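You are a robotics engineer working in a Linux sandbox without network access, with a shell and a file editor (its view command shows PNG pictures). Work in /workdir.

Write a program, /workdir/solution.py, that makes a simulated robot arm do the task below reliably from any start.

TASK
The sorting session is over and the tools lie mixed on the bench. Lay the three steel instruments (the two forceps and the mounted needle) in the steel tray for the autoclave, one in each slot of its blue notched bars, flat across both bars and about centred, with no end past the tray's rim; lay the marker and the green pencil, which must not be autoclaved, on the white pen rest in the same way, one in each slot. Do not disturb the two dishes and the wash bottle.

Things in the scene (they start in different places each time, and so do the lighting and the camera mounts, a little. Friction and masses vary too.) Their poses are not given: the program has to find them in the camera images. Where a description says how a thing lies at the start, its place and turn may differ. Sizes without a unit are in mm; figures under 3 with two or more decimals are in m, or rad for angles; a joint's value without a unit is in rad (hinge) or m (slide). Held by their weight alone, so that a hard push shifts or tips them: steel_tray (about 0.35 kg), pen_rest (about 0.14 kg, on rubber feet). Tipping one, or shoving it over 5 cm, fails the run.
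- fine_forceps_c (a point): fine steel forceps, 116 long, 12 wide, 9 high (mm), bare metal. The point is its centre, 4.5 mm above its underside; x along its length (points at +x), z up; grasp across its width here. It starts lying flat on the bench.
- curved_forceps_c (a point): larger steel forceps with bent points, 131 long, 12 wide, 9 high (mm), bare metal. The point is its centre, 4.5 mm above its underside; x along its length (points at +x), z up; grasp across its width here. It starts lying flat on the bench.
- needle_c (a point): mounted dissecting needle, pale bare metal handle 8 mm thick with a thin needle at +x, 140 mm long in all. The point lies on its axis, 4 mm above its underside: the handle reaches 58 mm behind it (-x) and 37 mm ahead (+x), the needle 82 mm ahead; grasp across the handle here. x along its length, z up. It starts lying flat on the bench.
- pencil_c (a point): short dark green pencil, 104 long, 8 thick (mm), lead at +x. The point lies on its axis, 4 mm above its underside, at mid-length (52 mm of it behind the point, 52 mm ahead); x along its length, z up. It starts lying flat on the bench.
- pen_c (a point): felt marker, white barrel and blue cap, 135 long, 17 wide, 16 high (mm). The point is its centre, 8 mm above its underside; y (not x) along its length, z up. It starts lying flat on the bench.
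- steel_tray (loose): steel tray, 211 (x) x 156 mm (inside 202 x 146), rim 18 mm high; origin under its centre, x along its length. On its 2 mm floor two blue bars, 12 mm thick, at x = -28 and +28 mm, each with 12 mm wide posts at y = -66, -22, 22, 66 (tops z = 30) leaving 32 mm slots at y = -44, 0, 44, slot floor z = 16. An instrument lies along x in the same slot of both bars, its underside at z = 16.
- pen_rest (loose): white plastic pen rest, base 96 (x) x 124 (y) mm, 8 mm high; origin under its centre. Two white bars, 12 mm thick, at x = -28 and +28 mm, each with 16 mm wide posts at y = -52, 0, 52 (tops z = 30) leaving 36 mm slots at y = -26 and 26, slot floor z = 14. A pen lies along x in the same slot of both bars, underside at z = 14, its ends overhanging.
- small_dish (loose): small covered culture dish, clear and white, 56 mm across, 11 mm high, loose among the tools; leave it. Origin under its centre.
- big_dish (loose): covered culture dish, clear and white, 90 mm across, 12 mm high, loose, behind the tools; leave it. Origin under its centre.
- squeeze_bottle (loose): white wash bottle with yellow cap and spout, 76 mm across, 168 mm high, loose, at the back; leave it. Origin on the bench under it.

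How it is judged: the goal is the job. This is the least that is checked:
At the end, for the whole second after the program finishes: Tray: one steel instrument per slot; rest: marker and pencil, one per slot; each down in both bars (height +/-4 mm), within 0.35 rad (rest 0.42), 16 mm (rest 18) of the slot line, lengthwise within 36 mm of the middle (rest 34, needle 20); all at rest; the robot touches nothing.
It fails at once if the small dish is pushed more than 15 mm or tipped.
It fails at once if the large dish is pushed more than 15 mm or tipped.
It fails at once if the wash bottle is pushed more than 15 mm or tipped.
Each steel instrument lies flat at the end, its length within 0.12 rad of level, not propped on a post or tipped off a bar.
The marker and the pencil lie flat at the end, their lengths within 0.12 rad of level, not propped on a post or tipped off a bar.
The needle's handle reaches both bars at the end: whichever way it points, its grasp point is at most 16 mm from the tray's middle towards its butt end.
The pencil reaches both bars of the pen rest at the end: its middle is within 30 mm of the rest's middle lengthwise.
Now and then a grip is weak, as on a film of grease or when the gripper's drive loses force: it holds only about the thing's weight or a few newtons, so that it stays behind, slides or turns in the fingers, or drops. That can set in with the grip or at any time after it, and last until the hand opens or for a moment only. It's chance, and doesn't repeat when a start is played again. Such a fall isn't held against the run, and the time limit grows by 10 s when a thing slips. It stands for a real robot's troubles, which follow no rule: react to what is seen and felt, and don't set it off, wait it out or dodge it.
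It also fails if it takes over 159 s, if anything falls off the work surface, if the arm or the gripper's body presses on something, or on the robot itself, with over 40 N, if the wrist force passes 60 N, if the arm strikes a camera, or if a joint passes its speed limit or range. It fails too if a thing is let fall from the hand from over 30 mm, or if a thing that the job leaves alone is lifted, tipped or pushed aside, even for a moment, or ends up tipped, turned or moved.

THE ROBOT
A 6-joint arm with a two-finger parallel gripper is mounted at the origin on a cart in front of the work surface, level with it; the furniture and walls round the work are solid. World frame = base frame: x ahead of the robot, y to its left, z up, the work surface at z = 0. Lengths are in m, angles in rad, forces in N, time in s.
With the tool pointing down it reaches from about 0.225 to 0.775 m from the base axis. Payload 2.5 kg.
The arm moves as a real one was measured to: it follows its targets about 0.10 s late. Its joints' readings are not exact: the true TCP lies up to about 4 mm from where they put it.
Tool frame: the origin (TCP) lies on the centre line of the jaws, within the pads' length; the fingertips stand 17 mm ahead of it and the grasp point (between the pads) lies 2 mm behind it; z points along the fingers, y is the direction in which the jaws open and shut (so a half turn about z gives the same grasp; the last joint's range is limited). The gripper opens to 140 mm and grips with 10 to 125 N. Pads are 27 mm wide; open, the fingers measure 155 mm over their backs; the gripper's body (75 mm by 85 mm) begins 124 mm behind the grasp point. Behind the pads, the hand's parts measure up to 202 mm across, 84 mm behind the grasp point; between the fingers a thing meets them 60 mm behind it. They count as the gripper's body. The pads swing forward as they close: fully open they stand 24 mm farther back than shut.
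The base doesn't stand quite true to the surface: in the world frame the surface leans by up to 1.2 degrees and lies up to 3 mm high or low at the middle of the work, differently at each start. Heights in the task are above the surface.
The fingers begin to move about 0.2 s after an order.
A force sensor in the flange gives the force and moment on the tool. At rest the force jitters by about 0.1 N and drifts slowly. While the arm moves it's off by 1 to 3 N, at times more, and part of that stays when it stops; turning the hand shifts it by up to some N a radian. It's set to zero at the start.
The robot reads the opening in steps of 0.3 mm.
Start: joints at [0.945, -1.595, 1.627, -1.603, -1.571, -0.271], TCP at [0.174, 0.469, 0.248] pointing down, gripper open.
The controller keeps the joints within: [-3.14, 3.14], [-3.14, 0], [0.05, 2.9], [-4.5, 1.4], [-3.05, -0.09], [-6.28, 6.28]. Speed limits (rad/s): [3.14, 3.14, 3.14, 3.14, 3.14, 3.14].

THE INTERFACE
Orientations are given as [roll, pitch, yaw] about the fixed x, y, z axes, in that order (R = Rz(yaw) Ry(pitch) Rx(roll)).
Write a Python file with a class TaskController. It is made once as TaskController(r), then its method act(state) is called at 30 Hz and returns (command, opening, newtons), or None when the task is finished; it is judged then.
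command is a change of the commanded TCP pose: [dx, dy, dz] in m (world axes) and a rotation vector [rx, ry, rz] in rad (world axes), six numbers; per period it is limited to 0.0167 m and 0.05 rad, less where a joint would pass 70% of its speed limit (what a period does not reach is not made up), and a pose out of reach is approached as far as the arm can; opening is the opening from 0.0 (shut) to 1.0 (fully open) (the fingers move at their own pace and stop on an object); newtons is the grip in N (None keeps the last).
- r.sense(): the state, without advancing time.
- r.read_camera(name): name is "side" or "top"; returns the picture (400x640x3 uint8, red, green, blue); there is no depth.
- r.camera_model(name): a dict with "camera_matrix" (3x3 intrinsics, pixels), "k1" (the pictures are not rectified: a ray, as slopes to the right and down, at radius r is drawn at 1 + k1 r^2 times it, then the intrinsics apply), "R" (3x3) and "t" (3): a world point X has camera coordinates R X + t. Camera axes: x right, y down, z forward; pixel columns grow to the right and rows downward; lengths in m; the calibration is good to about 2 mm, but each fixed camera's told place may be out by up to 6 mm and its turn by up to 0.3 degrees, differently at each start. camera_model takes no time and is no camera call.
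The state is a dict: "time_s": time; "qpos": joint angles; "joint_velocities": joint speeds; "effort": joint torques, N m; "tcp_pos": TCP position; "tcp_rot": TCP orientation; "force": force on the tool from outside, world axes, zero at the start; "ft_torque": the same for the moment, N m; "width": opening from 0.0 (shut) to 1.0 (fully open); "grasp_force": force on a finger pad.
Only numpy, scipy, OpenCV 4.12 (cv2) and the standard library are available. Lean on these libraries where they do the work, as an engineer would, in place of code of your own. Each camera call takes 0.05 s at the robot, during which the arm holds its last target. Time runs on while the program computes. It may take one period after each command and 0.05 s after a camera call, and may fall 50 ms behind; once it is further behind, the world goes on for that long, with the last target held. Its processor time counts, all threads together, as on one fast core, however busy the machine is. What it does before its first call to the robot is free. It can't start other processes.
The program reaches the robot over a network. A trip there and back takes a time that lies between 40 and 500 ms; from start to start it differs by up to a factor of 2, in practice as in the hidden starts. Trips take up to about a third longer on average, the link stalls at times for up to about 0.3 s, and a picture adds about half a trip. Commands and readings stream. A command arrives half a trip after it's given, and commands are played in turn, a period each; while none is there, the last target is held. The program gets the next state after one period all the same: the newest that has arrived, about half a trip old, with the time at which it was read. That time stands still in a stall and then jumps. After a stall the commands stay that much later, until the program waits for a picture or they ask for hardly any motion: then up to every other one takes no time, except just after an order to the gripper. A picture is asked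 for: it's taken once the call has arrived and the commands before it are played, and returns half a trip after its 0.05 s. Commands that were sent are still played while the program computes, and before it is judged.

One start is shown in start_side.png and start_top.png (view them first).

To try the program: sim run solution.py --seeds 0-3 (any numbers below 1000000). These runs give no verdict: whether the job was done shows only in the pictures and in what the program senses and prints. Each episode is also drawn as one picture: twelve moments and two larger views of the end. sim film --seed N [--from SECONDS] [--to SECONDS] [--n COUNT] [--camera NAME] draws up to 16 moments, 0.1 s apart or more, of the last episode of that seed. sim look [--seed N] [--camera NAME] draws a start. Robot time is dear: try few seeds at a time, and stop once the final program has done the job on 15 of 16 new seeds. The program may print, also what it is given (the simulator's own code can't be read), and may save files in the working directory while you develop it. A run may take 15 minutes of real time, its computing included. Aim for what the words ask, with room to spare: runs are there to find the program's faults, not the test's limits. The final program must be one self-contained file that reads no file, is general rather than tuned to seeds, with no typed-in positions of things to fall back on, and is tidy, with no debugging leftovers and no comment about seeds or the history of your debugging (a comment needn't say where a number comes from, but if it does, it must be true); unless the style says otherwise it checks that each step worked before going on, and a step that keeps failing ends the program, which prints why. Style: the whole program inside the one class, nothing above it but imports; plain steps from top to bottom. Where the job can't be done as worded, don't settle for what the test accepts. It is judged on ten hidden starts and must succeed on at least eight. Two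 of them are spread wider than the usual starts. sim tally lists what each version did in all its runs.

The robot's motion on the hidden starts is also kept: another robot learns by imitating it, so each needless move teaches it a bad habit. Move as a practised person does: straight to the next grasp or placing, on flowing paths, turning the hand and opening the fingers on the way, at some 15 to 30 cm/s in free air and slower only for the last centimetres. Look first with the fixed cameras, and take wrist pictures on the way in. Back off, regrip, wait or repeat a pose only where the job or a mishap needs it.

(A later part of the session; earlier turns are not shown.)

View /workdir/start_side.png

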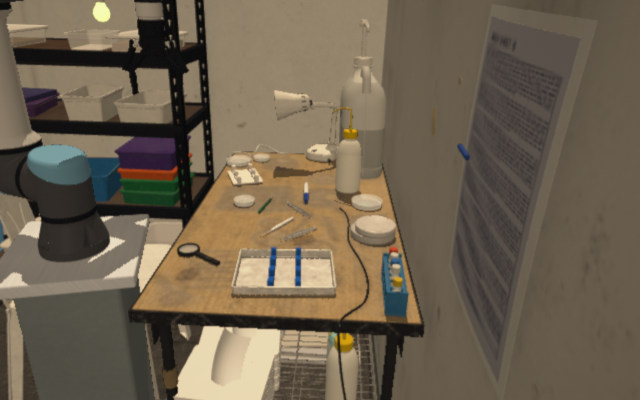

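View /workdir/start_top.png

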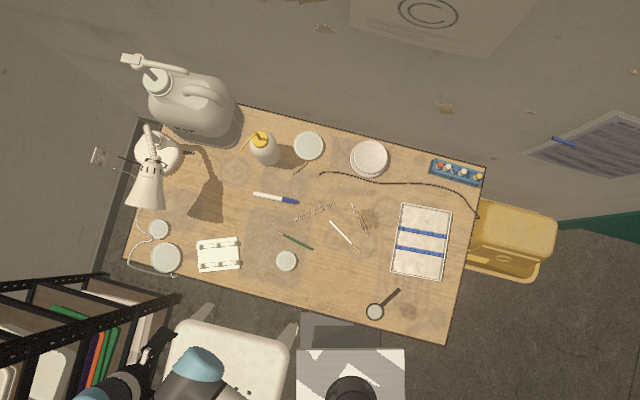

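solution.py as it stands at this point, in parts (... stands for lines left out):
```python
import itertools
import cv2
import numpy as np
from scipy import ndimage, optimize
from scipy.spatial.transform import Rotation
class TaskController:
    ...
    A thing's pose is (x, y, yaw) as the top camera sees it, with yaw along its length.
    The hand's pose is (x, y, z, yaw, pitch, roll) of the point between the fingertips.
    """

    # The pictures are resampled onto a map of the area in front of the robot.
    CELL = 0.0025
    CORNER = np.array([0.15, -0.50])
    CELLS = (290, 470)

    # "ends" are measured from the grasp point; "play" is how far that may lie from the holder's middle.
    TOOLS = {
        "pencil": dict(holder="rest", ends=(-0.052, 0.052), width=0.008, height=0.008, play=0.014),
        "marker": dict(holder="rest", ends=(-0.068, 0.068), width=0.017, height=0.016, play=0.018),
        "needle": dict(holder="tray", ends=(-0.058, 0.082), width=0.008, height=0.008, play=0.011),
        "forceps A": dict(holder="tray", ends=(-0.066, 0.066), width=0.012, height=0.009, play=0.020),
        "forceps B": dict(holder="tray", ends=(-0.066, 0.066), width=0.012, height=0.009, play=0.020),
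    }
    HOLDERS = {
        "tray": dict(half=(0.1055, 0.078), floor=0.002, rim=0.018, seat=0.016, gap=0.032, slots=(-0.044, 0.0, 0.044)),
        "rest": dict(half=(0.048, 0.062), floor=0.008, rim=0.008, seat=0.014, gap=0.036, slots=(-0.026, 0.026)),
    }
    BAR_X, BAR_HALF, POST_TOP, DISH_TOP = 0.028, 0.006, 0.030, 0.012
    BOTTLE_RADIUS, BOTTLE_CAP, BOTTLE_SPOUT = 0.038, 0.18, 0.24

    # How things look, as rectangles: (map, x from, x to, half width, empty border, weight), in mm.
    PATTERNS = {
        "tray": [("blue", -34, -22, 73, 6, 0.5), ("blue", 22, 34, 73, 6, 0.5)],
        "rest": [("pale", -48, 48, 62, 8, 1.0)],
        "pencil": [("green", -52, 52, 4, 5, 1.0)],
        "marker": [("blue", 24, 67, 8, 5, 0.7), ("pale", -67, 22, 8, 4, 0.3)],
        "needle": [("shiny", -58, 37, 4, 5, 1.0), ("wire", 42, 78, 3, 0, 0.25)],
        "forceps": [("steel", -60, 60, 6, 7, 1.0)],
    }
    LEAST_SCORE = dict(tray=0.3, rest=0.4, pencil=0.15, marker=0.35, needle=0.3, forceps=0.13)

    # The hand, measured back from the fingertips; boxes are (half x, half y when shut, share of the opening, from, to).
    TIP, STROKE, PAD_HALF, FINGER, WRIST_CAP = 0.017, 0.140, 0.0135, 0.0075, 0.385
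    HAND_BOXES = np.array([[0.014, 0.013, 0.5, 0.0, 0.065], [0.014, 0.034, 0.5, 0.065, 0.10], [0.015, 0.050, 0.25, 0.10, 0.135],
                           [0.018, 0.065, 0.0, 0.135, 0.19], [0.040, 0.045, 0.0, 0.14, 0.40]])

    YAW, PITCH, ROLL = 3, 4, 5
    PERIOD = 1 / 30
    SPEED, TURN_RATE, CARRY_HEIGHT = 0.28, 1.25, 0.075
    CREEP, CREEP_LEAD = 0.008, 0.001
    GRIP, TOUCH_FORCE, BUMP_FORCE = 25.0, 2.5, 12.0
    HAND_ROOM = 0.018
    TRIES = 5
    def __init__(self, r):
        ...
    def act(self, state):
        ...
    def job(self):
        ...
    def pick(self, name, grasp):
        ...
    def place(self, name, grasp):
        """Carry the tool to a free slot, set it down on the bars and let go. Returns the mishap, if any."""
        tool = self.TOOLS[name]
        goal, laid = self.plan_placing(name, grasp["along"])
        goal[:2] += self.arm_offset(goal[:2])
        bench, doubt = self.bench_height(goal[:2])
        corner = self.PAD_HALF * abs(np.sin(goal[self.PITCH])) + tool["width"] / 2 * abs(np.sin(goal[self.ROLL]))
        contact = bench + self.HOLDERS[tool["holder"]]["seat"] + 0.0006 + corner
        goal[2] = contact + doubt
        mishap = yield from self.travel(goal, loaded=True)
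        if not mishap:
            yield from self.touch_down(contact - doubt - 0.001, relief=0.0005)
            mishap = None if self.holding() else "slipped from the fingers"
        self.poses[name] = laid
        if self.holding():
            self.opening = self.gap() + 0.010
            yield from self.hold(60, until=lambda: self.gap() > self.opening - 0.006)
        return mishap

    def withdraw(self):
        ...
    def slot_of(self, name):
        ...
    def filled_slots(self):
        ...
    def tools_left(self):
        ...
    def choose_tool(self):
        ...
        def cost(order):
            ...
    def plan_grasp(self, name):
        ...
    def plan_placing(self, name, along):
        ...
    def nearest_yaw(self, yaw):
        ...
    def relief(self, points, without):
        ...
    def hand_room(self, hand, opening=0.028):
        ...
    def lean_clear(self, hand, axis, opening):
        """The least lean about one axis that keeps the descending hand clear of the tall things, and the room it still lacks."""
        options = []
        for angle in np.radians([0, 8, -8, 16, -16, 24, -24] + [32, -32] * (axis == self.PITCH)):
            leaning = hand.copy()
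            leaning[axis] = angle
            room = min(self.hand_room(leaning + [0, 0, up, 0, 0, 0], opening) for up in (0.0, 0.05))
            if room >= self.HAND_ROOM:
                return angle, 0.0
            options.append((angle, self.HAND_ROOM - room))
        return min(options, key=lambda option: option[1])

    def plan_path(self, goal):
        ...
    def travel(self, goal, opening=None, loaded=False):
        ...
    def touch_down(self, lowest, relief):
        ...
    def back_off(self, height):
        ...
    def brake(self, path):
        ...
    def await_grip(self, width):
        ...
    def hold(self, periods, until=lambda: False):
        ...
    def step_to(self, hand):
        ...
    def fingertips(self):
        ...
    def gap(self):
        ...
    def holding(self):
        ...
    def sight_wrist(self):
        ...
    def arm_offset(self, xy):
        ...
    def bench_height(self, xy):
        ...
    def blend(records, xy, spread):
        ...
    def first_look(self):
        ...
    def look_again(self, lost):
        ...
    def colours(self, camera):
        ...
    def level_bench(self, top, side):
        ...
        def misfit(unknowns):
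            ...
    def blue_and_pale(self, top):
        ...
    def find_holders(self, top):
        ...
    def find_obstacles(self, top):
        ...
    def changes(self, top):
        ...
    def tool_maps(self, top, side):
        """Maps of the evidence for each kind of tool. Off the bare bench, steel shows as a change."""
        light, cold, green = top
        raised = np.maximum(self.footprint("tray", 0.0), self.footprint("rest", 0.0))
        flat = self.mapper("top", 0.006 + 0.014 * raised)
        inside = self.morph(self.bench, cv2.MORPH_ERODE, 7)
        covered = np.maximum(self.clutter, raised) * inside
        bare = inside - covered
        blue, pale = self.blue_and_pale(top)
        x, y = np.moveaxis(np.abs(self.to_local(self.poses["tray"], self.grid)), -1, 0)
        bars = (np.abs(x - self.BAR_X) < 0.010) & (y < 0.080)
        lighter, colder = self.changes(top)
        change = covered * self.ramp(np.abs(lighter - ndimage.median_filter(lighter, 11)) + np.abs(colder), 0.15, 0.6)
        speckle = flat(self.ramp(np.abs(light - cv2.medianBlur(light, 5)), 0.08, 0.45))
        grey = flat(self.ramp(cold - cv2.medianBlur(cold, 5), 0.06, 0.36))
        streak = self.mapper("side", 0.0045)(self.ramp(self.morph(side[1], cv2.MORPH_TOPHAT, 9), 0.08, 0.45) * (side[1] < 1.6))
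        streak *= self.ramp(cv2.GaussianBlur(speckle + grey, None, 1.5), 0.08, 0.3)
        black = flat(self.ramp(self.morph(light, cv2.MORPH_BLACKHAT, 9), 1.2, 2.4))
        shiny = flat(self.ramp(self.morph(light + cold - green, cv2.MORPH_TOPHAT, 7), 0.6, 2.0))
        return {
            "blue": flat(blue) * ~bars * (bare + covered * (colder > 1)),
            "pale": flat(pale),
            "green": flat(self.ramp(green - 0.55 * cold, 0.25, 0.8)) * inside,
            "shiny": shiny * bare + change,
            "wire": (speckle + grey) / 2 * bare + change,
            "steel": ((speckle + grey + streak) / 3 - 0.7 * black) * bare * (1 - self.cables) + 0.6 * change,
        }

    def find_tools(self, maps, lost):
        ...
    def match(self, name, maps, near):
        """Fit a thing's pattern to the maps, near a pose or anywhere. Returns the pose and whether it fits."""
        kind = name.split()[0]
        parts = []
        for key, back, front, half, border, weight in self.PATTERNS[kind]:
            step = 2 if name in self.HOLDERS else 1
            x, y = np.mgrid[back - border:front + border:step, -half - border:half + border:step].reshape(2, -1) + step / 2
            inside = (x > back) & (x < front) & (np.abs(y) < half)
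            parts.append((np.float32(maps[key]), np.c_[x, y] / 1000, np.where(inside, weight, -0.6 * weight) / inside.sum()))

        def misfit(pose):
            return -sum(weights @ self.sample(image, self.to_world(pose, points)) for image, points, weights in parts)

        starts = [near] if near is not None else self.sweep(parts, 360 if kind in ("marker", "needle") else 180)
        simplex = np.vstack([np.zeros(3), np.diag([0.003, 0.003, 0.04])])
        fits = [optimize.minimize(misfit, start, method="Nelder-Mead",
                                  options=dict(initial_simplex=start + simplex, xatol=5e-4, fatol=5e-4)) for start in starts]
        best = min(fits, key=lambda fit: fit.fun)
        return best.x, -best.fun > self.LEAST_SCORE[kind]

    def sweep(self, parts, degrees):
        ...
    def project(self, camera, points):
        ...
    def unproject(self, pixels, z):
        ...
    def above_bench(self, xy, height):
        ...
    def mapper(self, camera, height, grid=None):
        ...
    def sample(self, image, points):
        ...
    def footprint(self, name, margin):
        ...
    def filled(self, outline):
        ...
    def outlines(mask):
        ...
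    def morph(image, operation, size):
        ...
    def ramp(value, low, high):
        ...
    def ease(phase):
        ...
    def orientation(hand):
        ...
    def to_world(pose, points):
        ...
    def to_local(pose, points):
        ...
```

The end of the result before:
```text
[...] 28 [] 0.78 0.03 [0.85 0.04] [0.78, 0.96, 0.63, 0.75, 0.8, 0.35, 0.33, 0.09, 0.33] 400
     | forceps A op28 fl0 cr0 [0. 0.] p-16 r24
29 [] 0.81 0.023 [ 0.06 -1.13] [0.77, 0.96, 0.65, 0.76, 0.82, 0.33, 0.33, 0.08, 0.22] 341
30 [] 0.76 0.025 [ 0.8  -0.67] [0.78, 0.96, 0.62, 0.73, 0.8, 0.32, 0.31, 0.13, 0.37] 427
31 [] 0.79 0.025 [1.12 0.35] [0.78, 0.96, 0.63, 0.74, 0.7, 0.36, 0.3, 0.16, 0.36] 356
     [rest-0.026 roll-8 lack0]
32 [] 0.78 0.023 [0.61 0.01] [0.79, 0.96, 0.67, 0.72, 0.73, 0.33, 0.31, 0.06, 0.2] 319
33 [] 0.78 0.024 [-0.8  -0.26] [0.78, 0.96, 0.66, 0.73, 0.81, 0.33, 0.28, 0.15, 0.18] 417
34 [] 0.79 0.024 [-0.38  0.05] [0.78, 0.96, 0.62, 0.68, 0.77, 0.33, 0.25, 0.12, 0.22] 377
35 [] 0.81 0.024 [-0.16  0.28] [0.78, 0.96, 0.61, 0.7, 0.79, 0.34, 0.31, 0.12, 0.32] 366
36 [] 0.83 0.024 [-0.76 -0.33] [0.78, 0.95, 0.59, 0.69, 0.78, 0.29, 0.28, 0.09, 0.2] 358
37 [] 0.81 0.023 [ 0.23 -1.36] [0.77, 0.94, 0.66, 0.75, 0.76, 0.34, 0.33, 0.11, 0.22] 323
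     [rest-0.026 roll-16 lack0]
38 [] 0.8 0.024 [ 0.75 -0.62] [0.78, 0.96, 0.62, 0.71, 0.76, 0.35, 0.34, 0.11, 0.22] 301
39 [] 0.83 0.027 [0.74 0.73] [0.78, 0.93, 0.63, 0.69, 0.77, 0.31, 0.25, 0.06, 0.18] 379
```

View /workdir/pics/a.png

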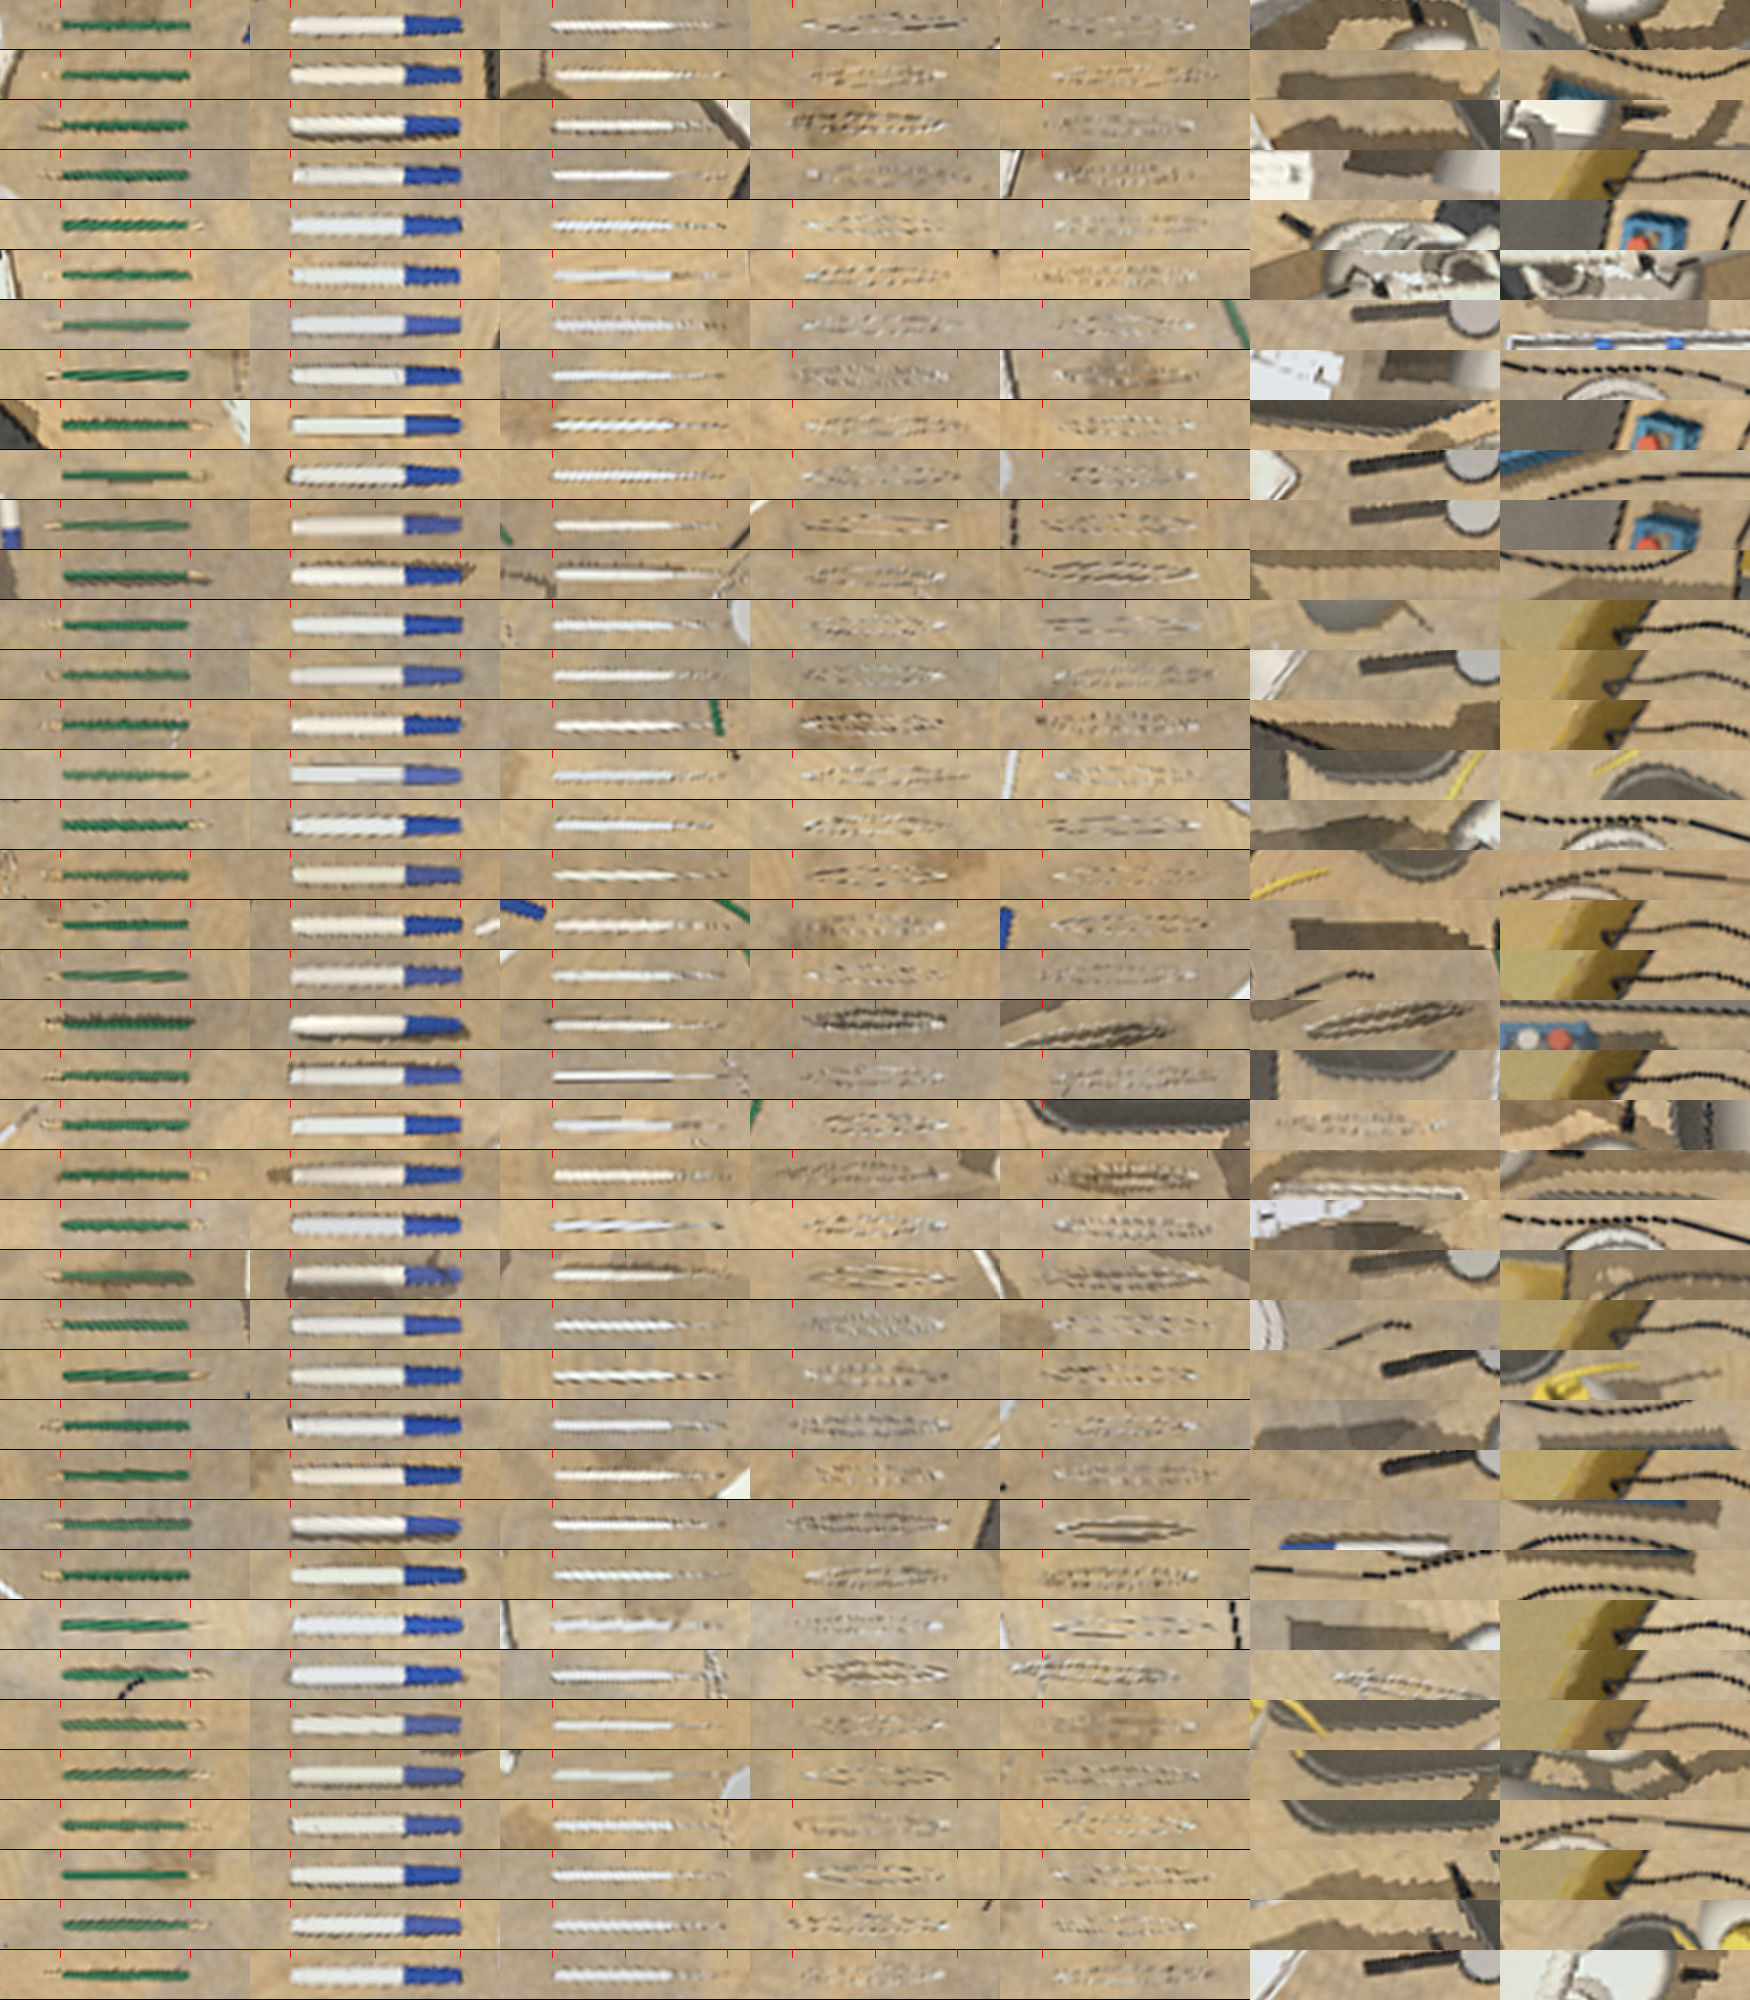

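```bash
cd /workdir; cat > ed.py <<'E'
class Ed:
    def __init__(s,f='solution.py'): s.f=f; s.s=open(f).read()
    def rep(s,a,b):
        assert s.s.count(a)==1,(s.s.count(a),a); s.s=s.s.replace(a,b)
    def span(s,a,b,t):
        i=s.s.index(a);j=s.s.index(b,i); s.s=s.s[:i]+t+s.s[j:]
    def save(s): open(s.f,'w').write(s.s)
E
python3 - <<'E'
from ed import *
e=Ed()
e.span('    # How things look','    LEAST_SCORE','''    # How things look, as rectangles in mm: (map, x from, x to, half width, empty border in x and in y, weight).
    PATTERNS = {
        "tray": [("blue", -34, -22, 73, 6, 6, 0.5), ("blue", 22, 34, 73, 6, 6, 0.5)],
        "rest": [("pale", -48, 48, 62, 8, 8, 1.0)],
        "pencil": [("green", -52, 52, 4, 5, 5, 1.0)],
        "marker": [("blue", 24, 67, 8, 5, 5, 0.7), ("pale", -67, 22, 8, 4, 4, 0.3)],
        "needle": [("shiny", -58, 37, 4, 5, 5, 1.0), ("wire", 42, 78, 2, 0, 0, 0.25)],
        "forceps": [("steel", -36, 36, 7, 0, 7, 0.6), ("steel", -62, -36, 4, 0, 6, 0.2), ("steel", 36, 62, 4, 0, 6, 0.2)],
    }
''')
e.rep('half, border, weight in','half, end, side, weight in')
e.rep('back - border:front + border:step, -half - border:half + border:step','back - end:front + end:step, -half - side:half + side:step')
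e.rep('cv2.MORPH_ERODE, 7)\n        covered','cv2.MORPH_ERODE, 7) * (np.linalg.norm(self.grid, axis=-1) < self.REACH)\n        covered')
e.rep('    CELLS = (290, 470)\n','    CELLS = (290, 470)\n    REACH = 0.80\n')
e.span('        streak *= self','        shiny =','''        greyish = self.ramp(cv2.GaussianBlur(grey + streak / 2, None, 1.2), 0.1, 0.3)
        speckled = self.ramp(cv2.GaussianBlur(speckle + grey, None, 1.5), 0.08, 0.3)
        black = self.morph(flat((light < -2.2) & (cold > 0.5)) > 0.9, cv2.MORPH_OPEN, 3)
        steel = (speckle * greyish + grey + streak * speckled) / 3 * (1 - self.cables) * (1 - self.morph(black, cv2.MORPH_DILATE, 9))
''')
e.rep('((speckle + grey + streak) / 3 - 0.7 * black) * bare * (1 - self.cables)','steel * bare')
e.rep('0.6, 2.0))','0.6, 2.0) * self.ramp(cold, 0.3, 0.8))')
e.rep('relief=0.0005)','relief=0.0005 + 0.005 * abs(np.sin(goal[self.ROLL])))')
e.rep('''        for angle in np.radians([0, 8, -8, 16, -16, 24, -24] + [32, -32] * (axis == self.PITCH)):''','''        most = 30 if axis == self.PITCH else 24
        for angle in np.radians(sorted(range(-most, most + 1, 6), key=abs)):''')
e.save()
E
OMP_NUM_THREADS=1 python3 tv.py 'range(40)' | grep -v '^ '
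```

View /workdir/pics/a.png

View /workdir/pics/b.png

```text
0 [] 1.07 0.028 [0.05 0.54] [0.77, 0.96, 0.63, 0.75, 0.83, 0.37, 0.26, 0.06, 0.18] 379
1 [] 1.08 0.032 [-0.73 -0.13] [0.8, 0.96, 0.61, 0.74, 0.84, 0.39, 0.35, 0.06, 0.18] 446
2 [] 1.08 0.031 [0.45 0.87] [0.76, 0.96, 0.64, 0.77, 0.87, 0.42, 0.24, 0.06, 0.19] 307
3 [] 1.06 0.036 [ 1.19 -0.06] [0.78, 0.96, 0.65, 0.74, 0.81, 0.34, 0.32, 0.13, 0.19] 411
4 [] 1.09 0.039 [-0.6  -0.07] [0.75, 0.94, 0.64, 0.72, 0.74, 0.34, 0.22, 0.07, 0.33] 366
5 [] 1.11 0.027 [0.36 1.09] [0.74, 0.96, 0.57, 0.68, 0.67, 0.37, 0.15, 0.06, 0.22] 344
6 [] 1.06 0.028 [-0.49 -0.06] [0.76, 0.96, 0.56, 0.72, 0.79, 0.37, 0.34, 0.15, 0.18] 359
7 [] 1.04 0.026 [0.65 0.65] [0.77, 0.96, 0.68, 0.73, 0.81, 0.38, 0.34, 0.13, 0.18] 387
8 [] 1.06 0.028 [-0.29 -0.15] [0.78, 0.93, 0.62, 0.72, 0.76, 0.37, 0.34, 0.13, 0.28] 321
9 [] 1.1 0.027 [-0.72 -0.36] [0.76, 0.95, 0.64, 0.69, 0.75, 0.34, 0.33, 0.06, 0.16] 367
10 [] 1.06 0.03 [-0.9  0.2] [0.78, 0.96, 0.61, 0.7, 0.82, 0.37, 0.34, 0.03, 0.29] 444
11 [] 1.11 0.026 [ 0.69 -0.6 ] [0.79, 0.96, 0.63, 0.72, 0.89, 0.39, 0.36, 0.04, 0.17] 279
12 [] 1.07 0.028 [ 1.01 -0.69] [0.77, 0.96, 0.62, 0.73, 0.79, 0.37, 0.35, 0.03, 0.18] 397
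13 [] 1.09 0.026 [-0.58  0.16] [0.79, 0.96, 0.58, 0.73, 0.85, 0.35, 0.34, 0.02, 0.19] 386
14 [] 1.08 0.029 [ 0.91 -0.42] [0.81, 0.96, 0.62, 0.75, 0.75, 0.4, 0.35, 0.04, 0.17] 230
15 [] 1.1 0.044 [0.13 0.81] [0.76, 0.95, 0.53, 0.66, 0.77, 0.38, 0.36, 0.11, 0.17] 355
16 [] 1.1 0.026 [ 0.15 -0.58] [0.78, 0.95, 0.64, 0.7, 0.75, 0.38, 0.36, 0.11, 0.18] 357
17 [] 1.03 0.026 [0.42 0.78] [0.79, 0.96, 0.58, 0.71, 0.78, 0.36, 0.33, 0.16, 0.17] 382
18 [] 1.09 0.028 [1.07 0.29] [0.8, 0.96, 0.63, 0.74, 0.86, 0.41, 0.36, 0.04, 0.18] 410
19 [] 1.02 0.027 [0.95 0.42] [0.77, 0.96, 0.61, 0.71, 0.84, 0.34, 0.32, 0.13, 0.18] 377
20 [] 1.02 0.039 [ 0.69 -1.01] [0.57, 0.96, 0.66, 0.76, 0.83, 0.39, 0.36, 0.15, 0.2] 461
21 [] 1.04 0.026 [-1.09 -0.4 ] [0.75, 0.96, 0.63, 0.7, 0.81, 0.35, 0.33, 0.04, 0.18] 300
22 [] 1.04 0.038 [-0.57 -0.4 ] [0.76, 0.95, 0.63, 0.71, 0.66, 0.33, 0.17, 0.12, 0.25] 322
23 [] 1.02 0.026 [ 0.35 -0.55] [0.79, 0.96, 0.61, 0.72, 0.86, 0.4, 0.38, 0.06, 0.17] 355
24 [] 1.01 0.026 [0.94 0.82] [0.73, 0.96, 0.63, 0.73, 0.73, 0.4, 0.39, 0.1, 0.17] 391
25 [] 1.04 0.027 [-0.74 -0.32] [0.77, 0.96, 0.63, 0.71, 0.84, 0.36, 0.36, 0.12, 0.2] 407
26 [] 1.0 0.025 [ 0.17 -0.28] [0.79, 0.96, 0.63, 0.7, 0.77, 0.38, 0.33, 0.11, 0.18] 335
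27 [] 1.03 0.029 [0.68 0.61] [0.79, 0.96, 0.64, 0.75, 0.78, 0.36, 0.35, 0.03, 0.19] 405
28 [] 1.02 0.034 [0.85 0.04] [0.78, 0.96, 0.63, 0.75, 0.82, 0.37, 0.36, 0.03, 0.18] 400
29 [] 1.02 0.026 [ 0.06 -1.13] [0.77, 0.96, 0.65, 0.76, 0.84, 0.36, 0.35, 0.05, 0.18] 341
30 [] 1.06 0.029 [ 0.8  -0.67] [0.78, 0.96, 0.62, 0.73, 0.81, 0.39, 0.35, 0.13, 0.18] 427
31 [] 1.05 0.033 [1.12 0.35] [0.78, 0.96, 0.63, 0.74, 0.72, 0.37, 0.34, 0.2, 0.17] 356
32 [] 1.05 0.025 [0.61 0.01] [0.79, 0.96, 0.67, 0.72, 0.74, 0.36, 0.34, 0.03, 0.17] 319
33 [] 1.0 0.029 [-0.8  -0.26] [0.78, 0.96, 0.66, 0.73, 0.82, 0.38, 0.34, 0.05, 0.16] 417
34 [] 1.02 0.026 [-0.38  0.05] [0.78, 0.96, 0.62, 0.68, 0.79, 0.36, 0.29, 0.15, 0.18] 377
35 [] 1.01 0.026 [-0.16  0.28] [0.78, 0.96, 0.61, 0.7, 0.8, 0.36, 0.33, 0.17, 0.17] 366
36 [] 1.0 0.026 [-0.76 -0.33] [0.78, 0.95, 0.59, 0.69, 0.8, 0.32, 0.31, 0.26, 0.17] 358
37 [] 0.98 0.024 [ 0.23 -1.36] [0.77, 0.94, 0.66, 0.75, 0.78, 0.37, 0.36, 0.1, 0.18] 323
38 [] 0.99 0.027 [ 0.75 -0.62] [0.78, 0.96, 0.62, 0.71, 0.77, 0.37, 0.36, 0.07, 0.16] 301
39 [] 1.01 0.025 [0.74 0.73] [0.78, 0.93, 0.63, 0.69, 0.78, 0.34, 0.28, 0.03, 0.17] 379
```

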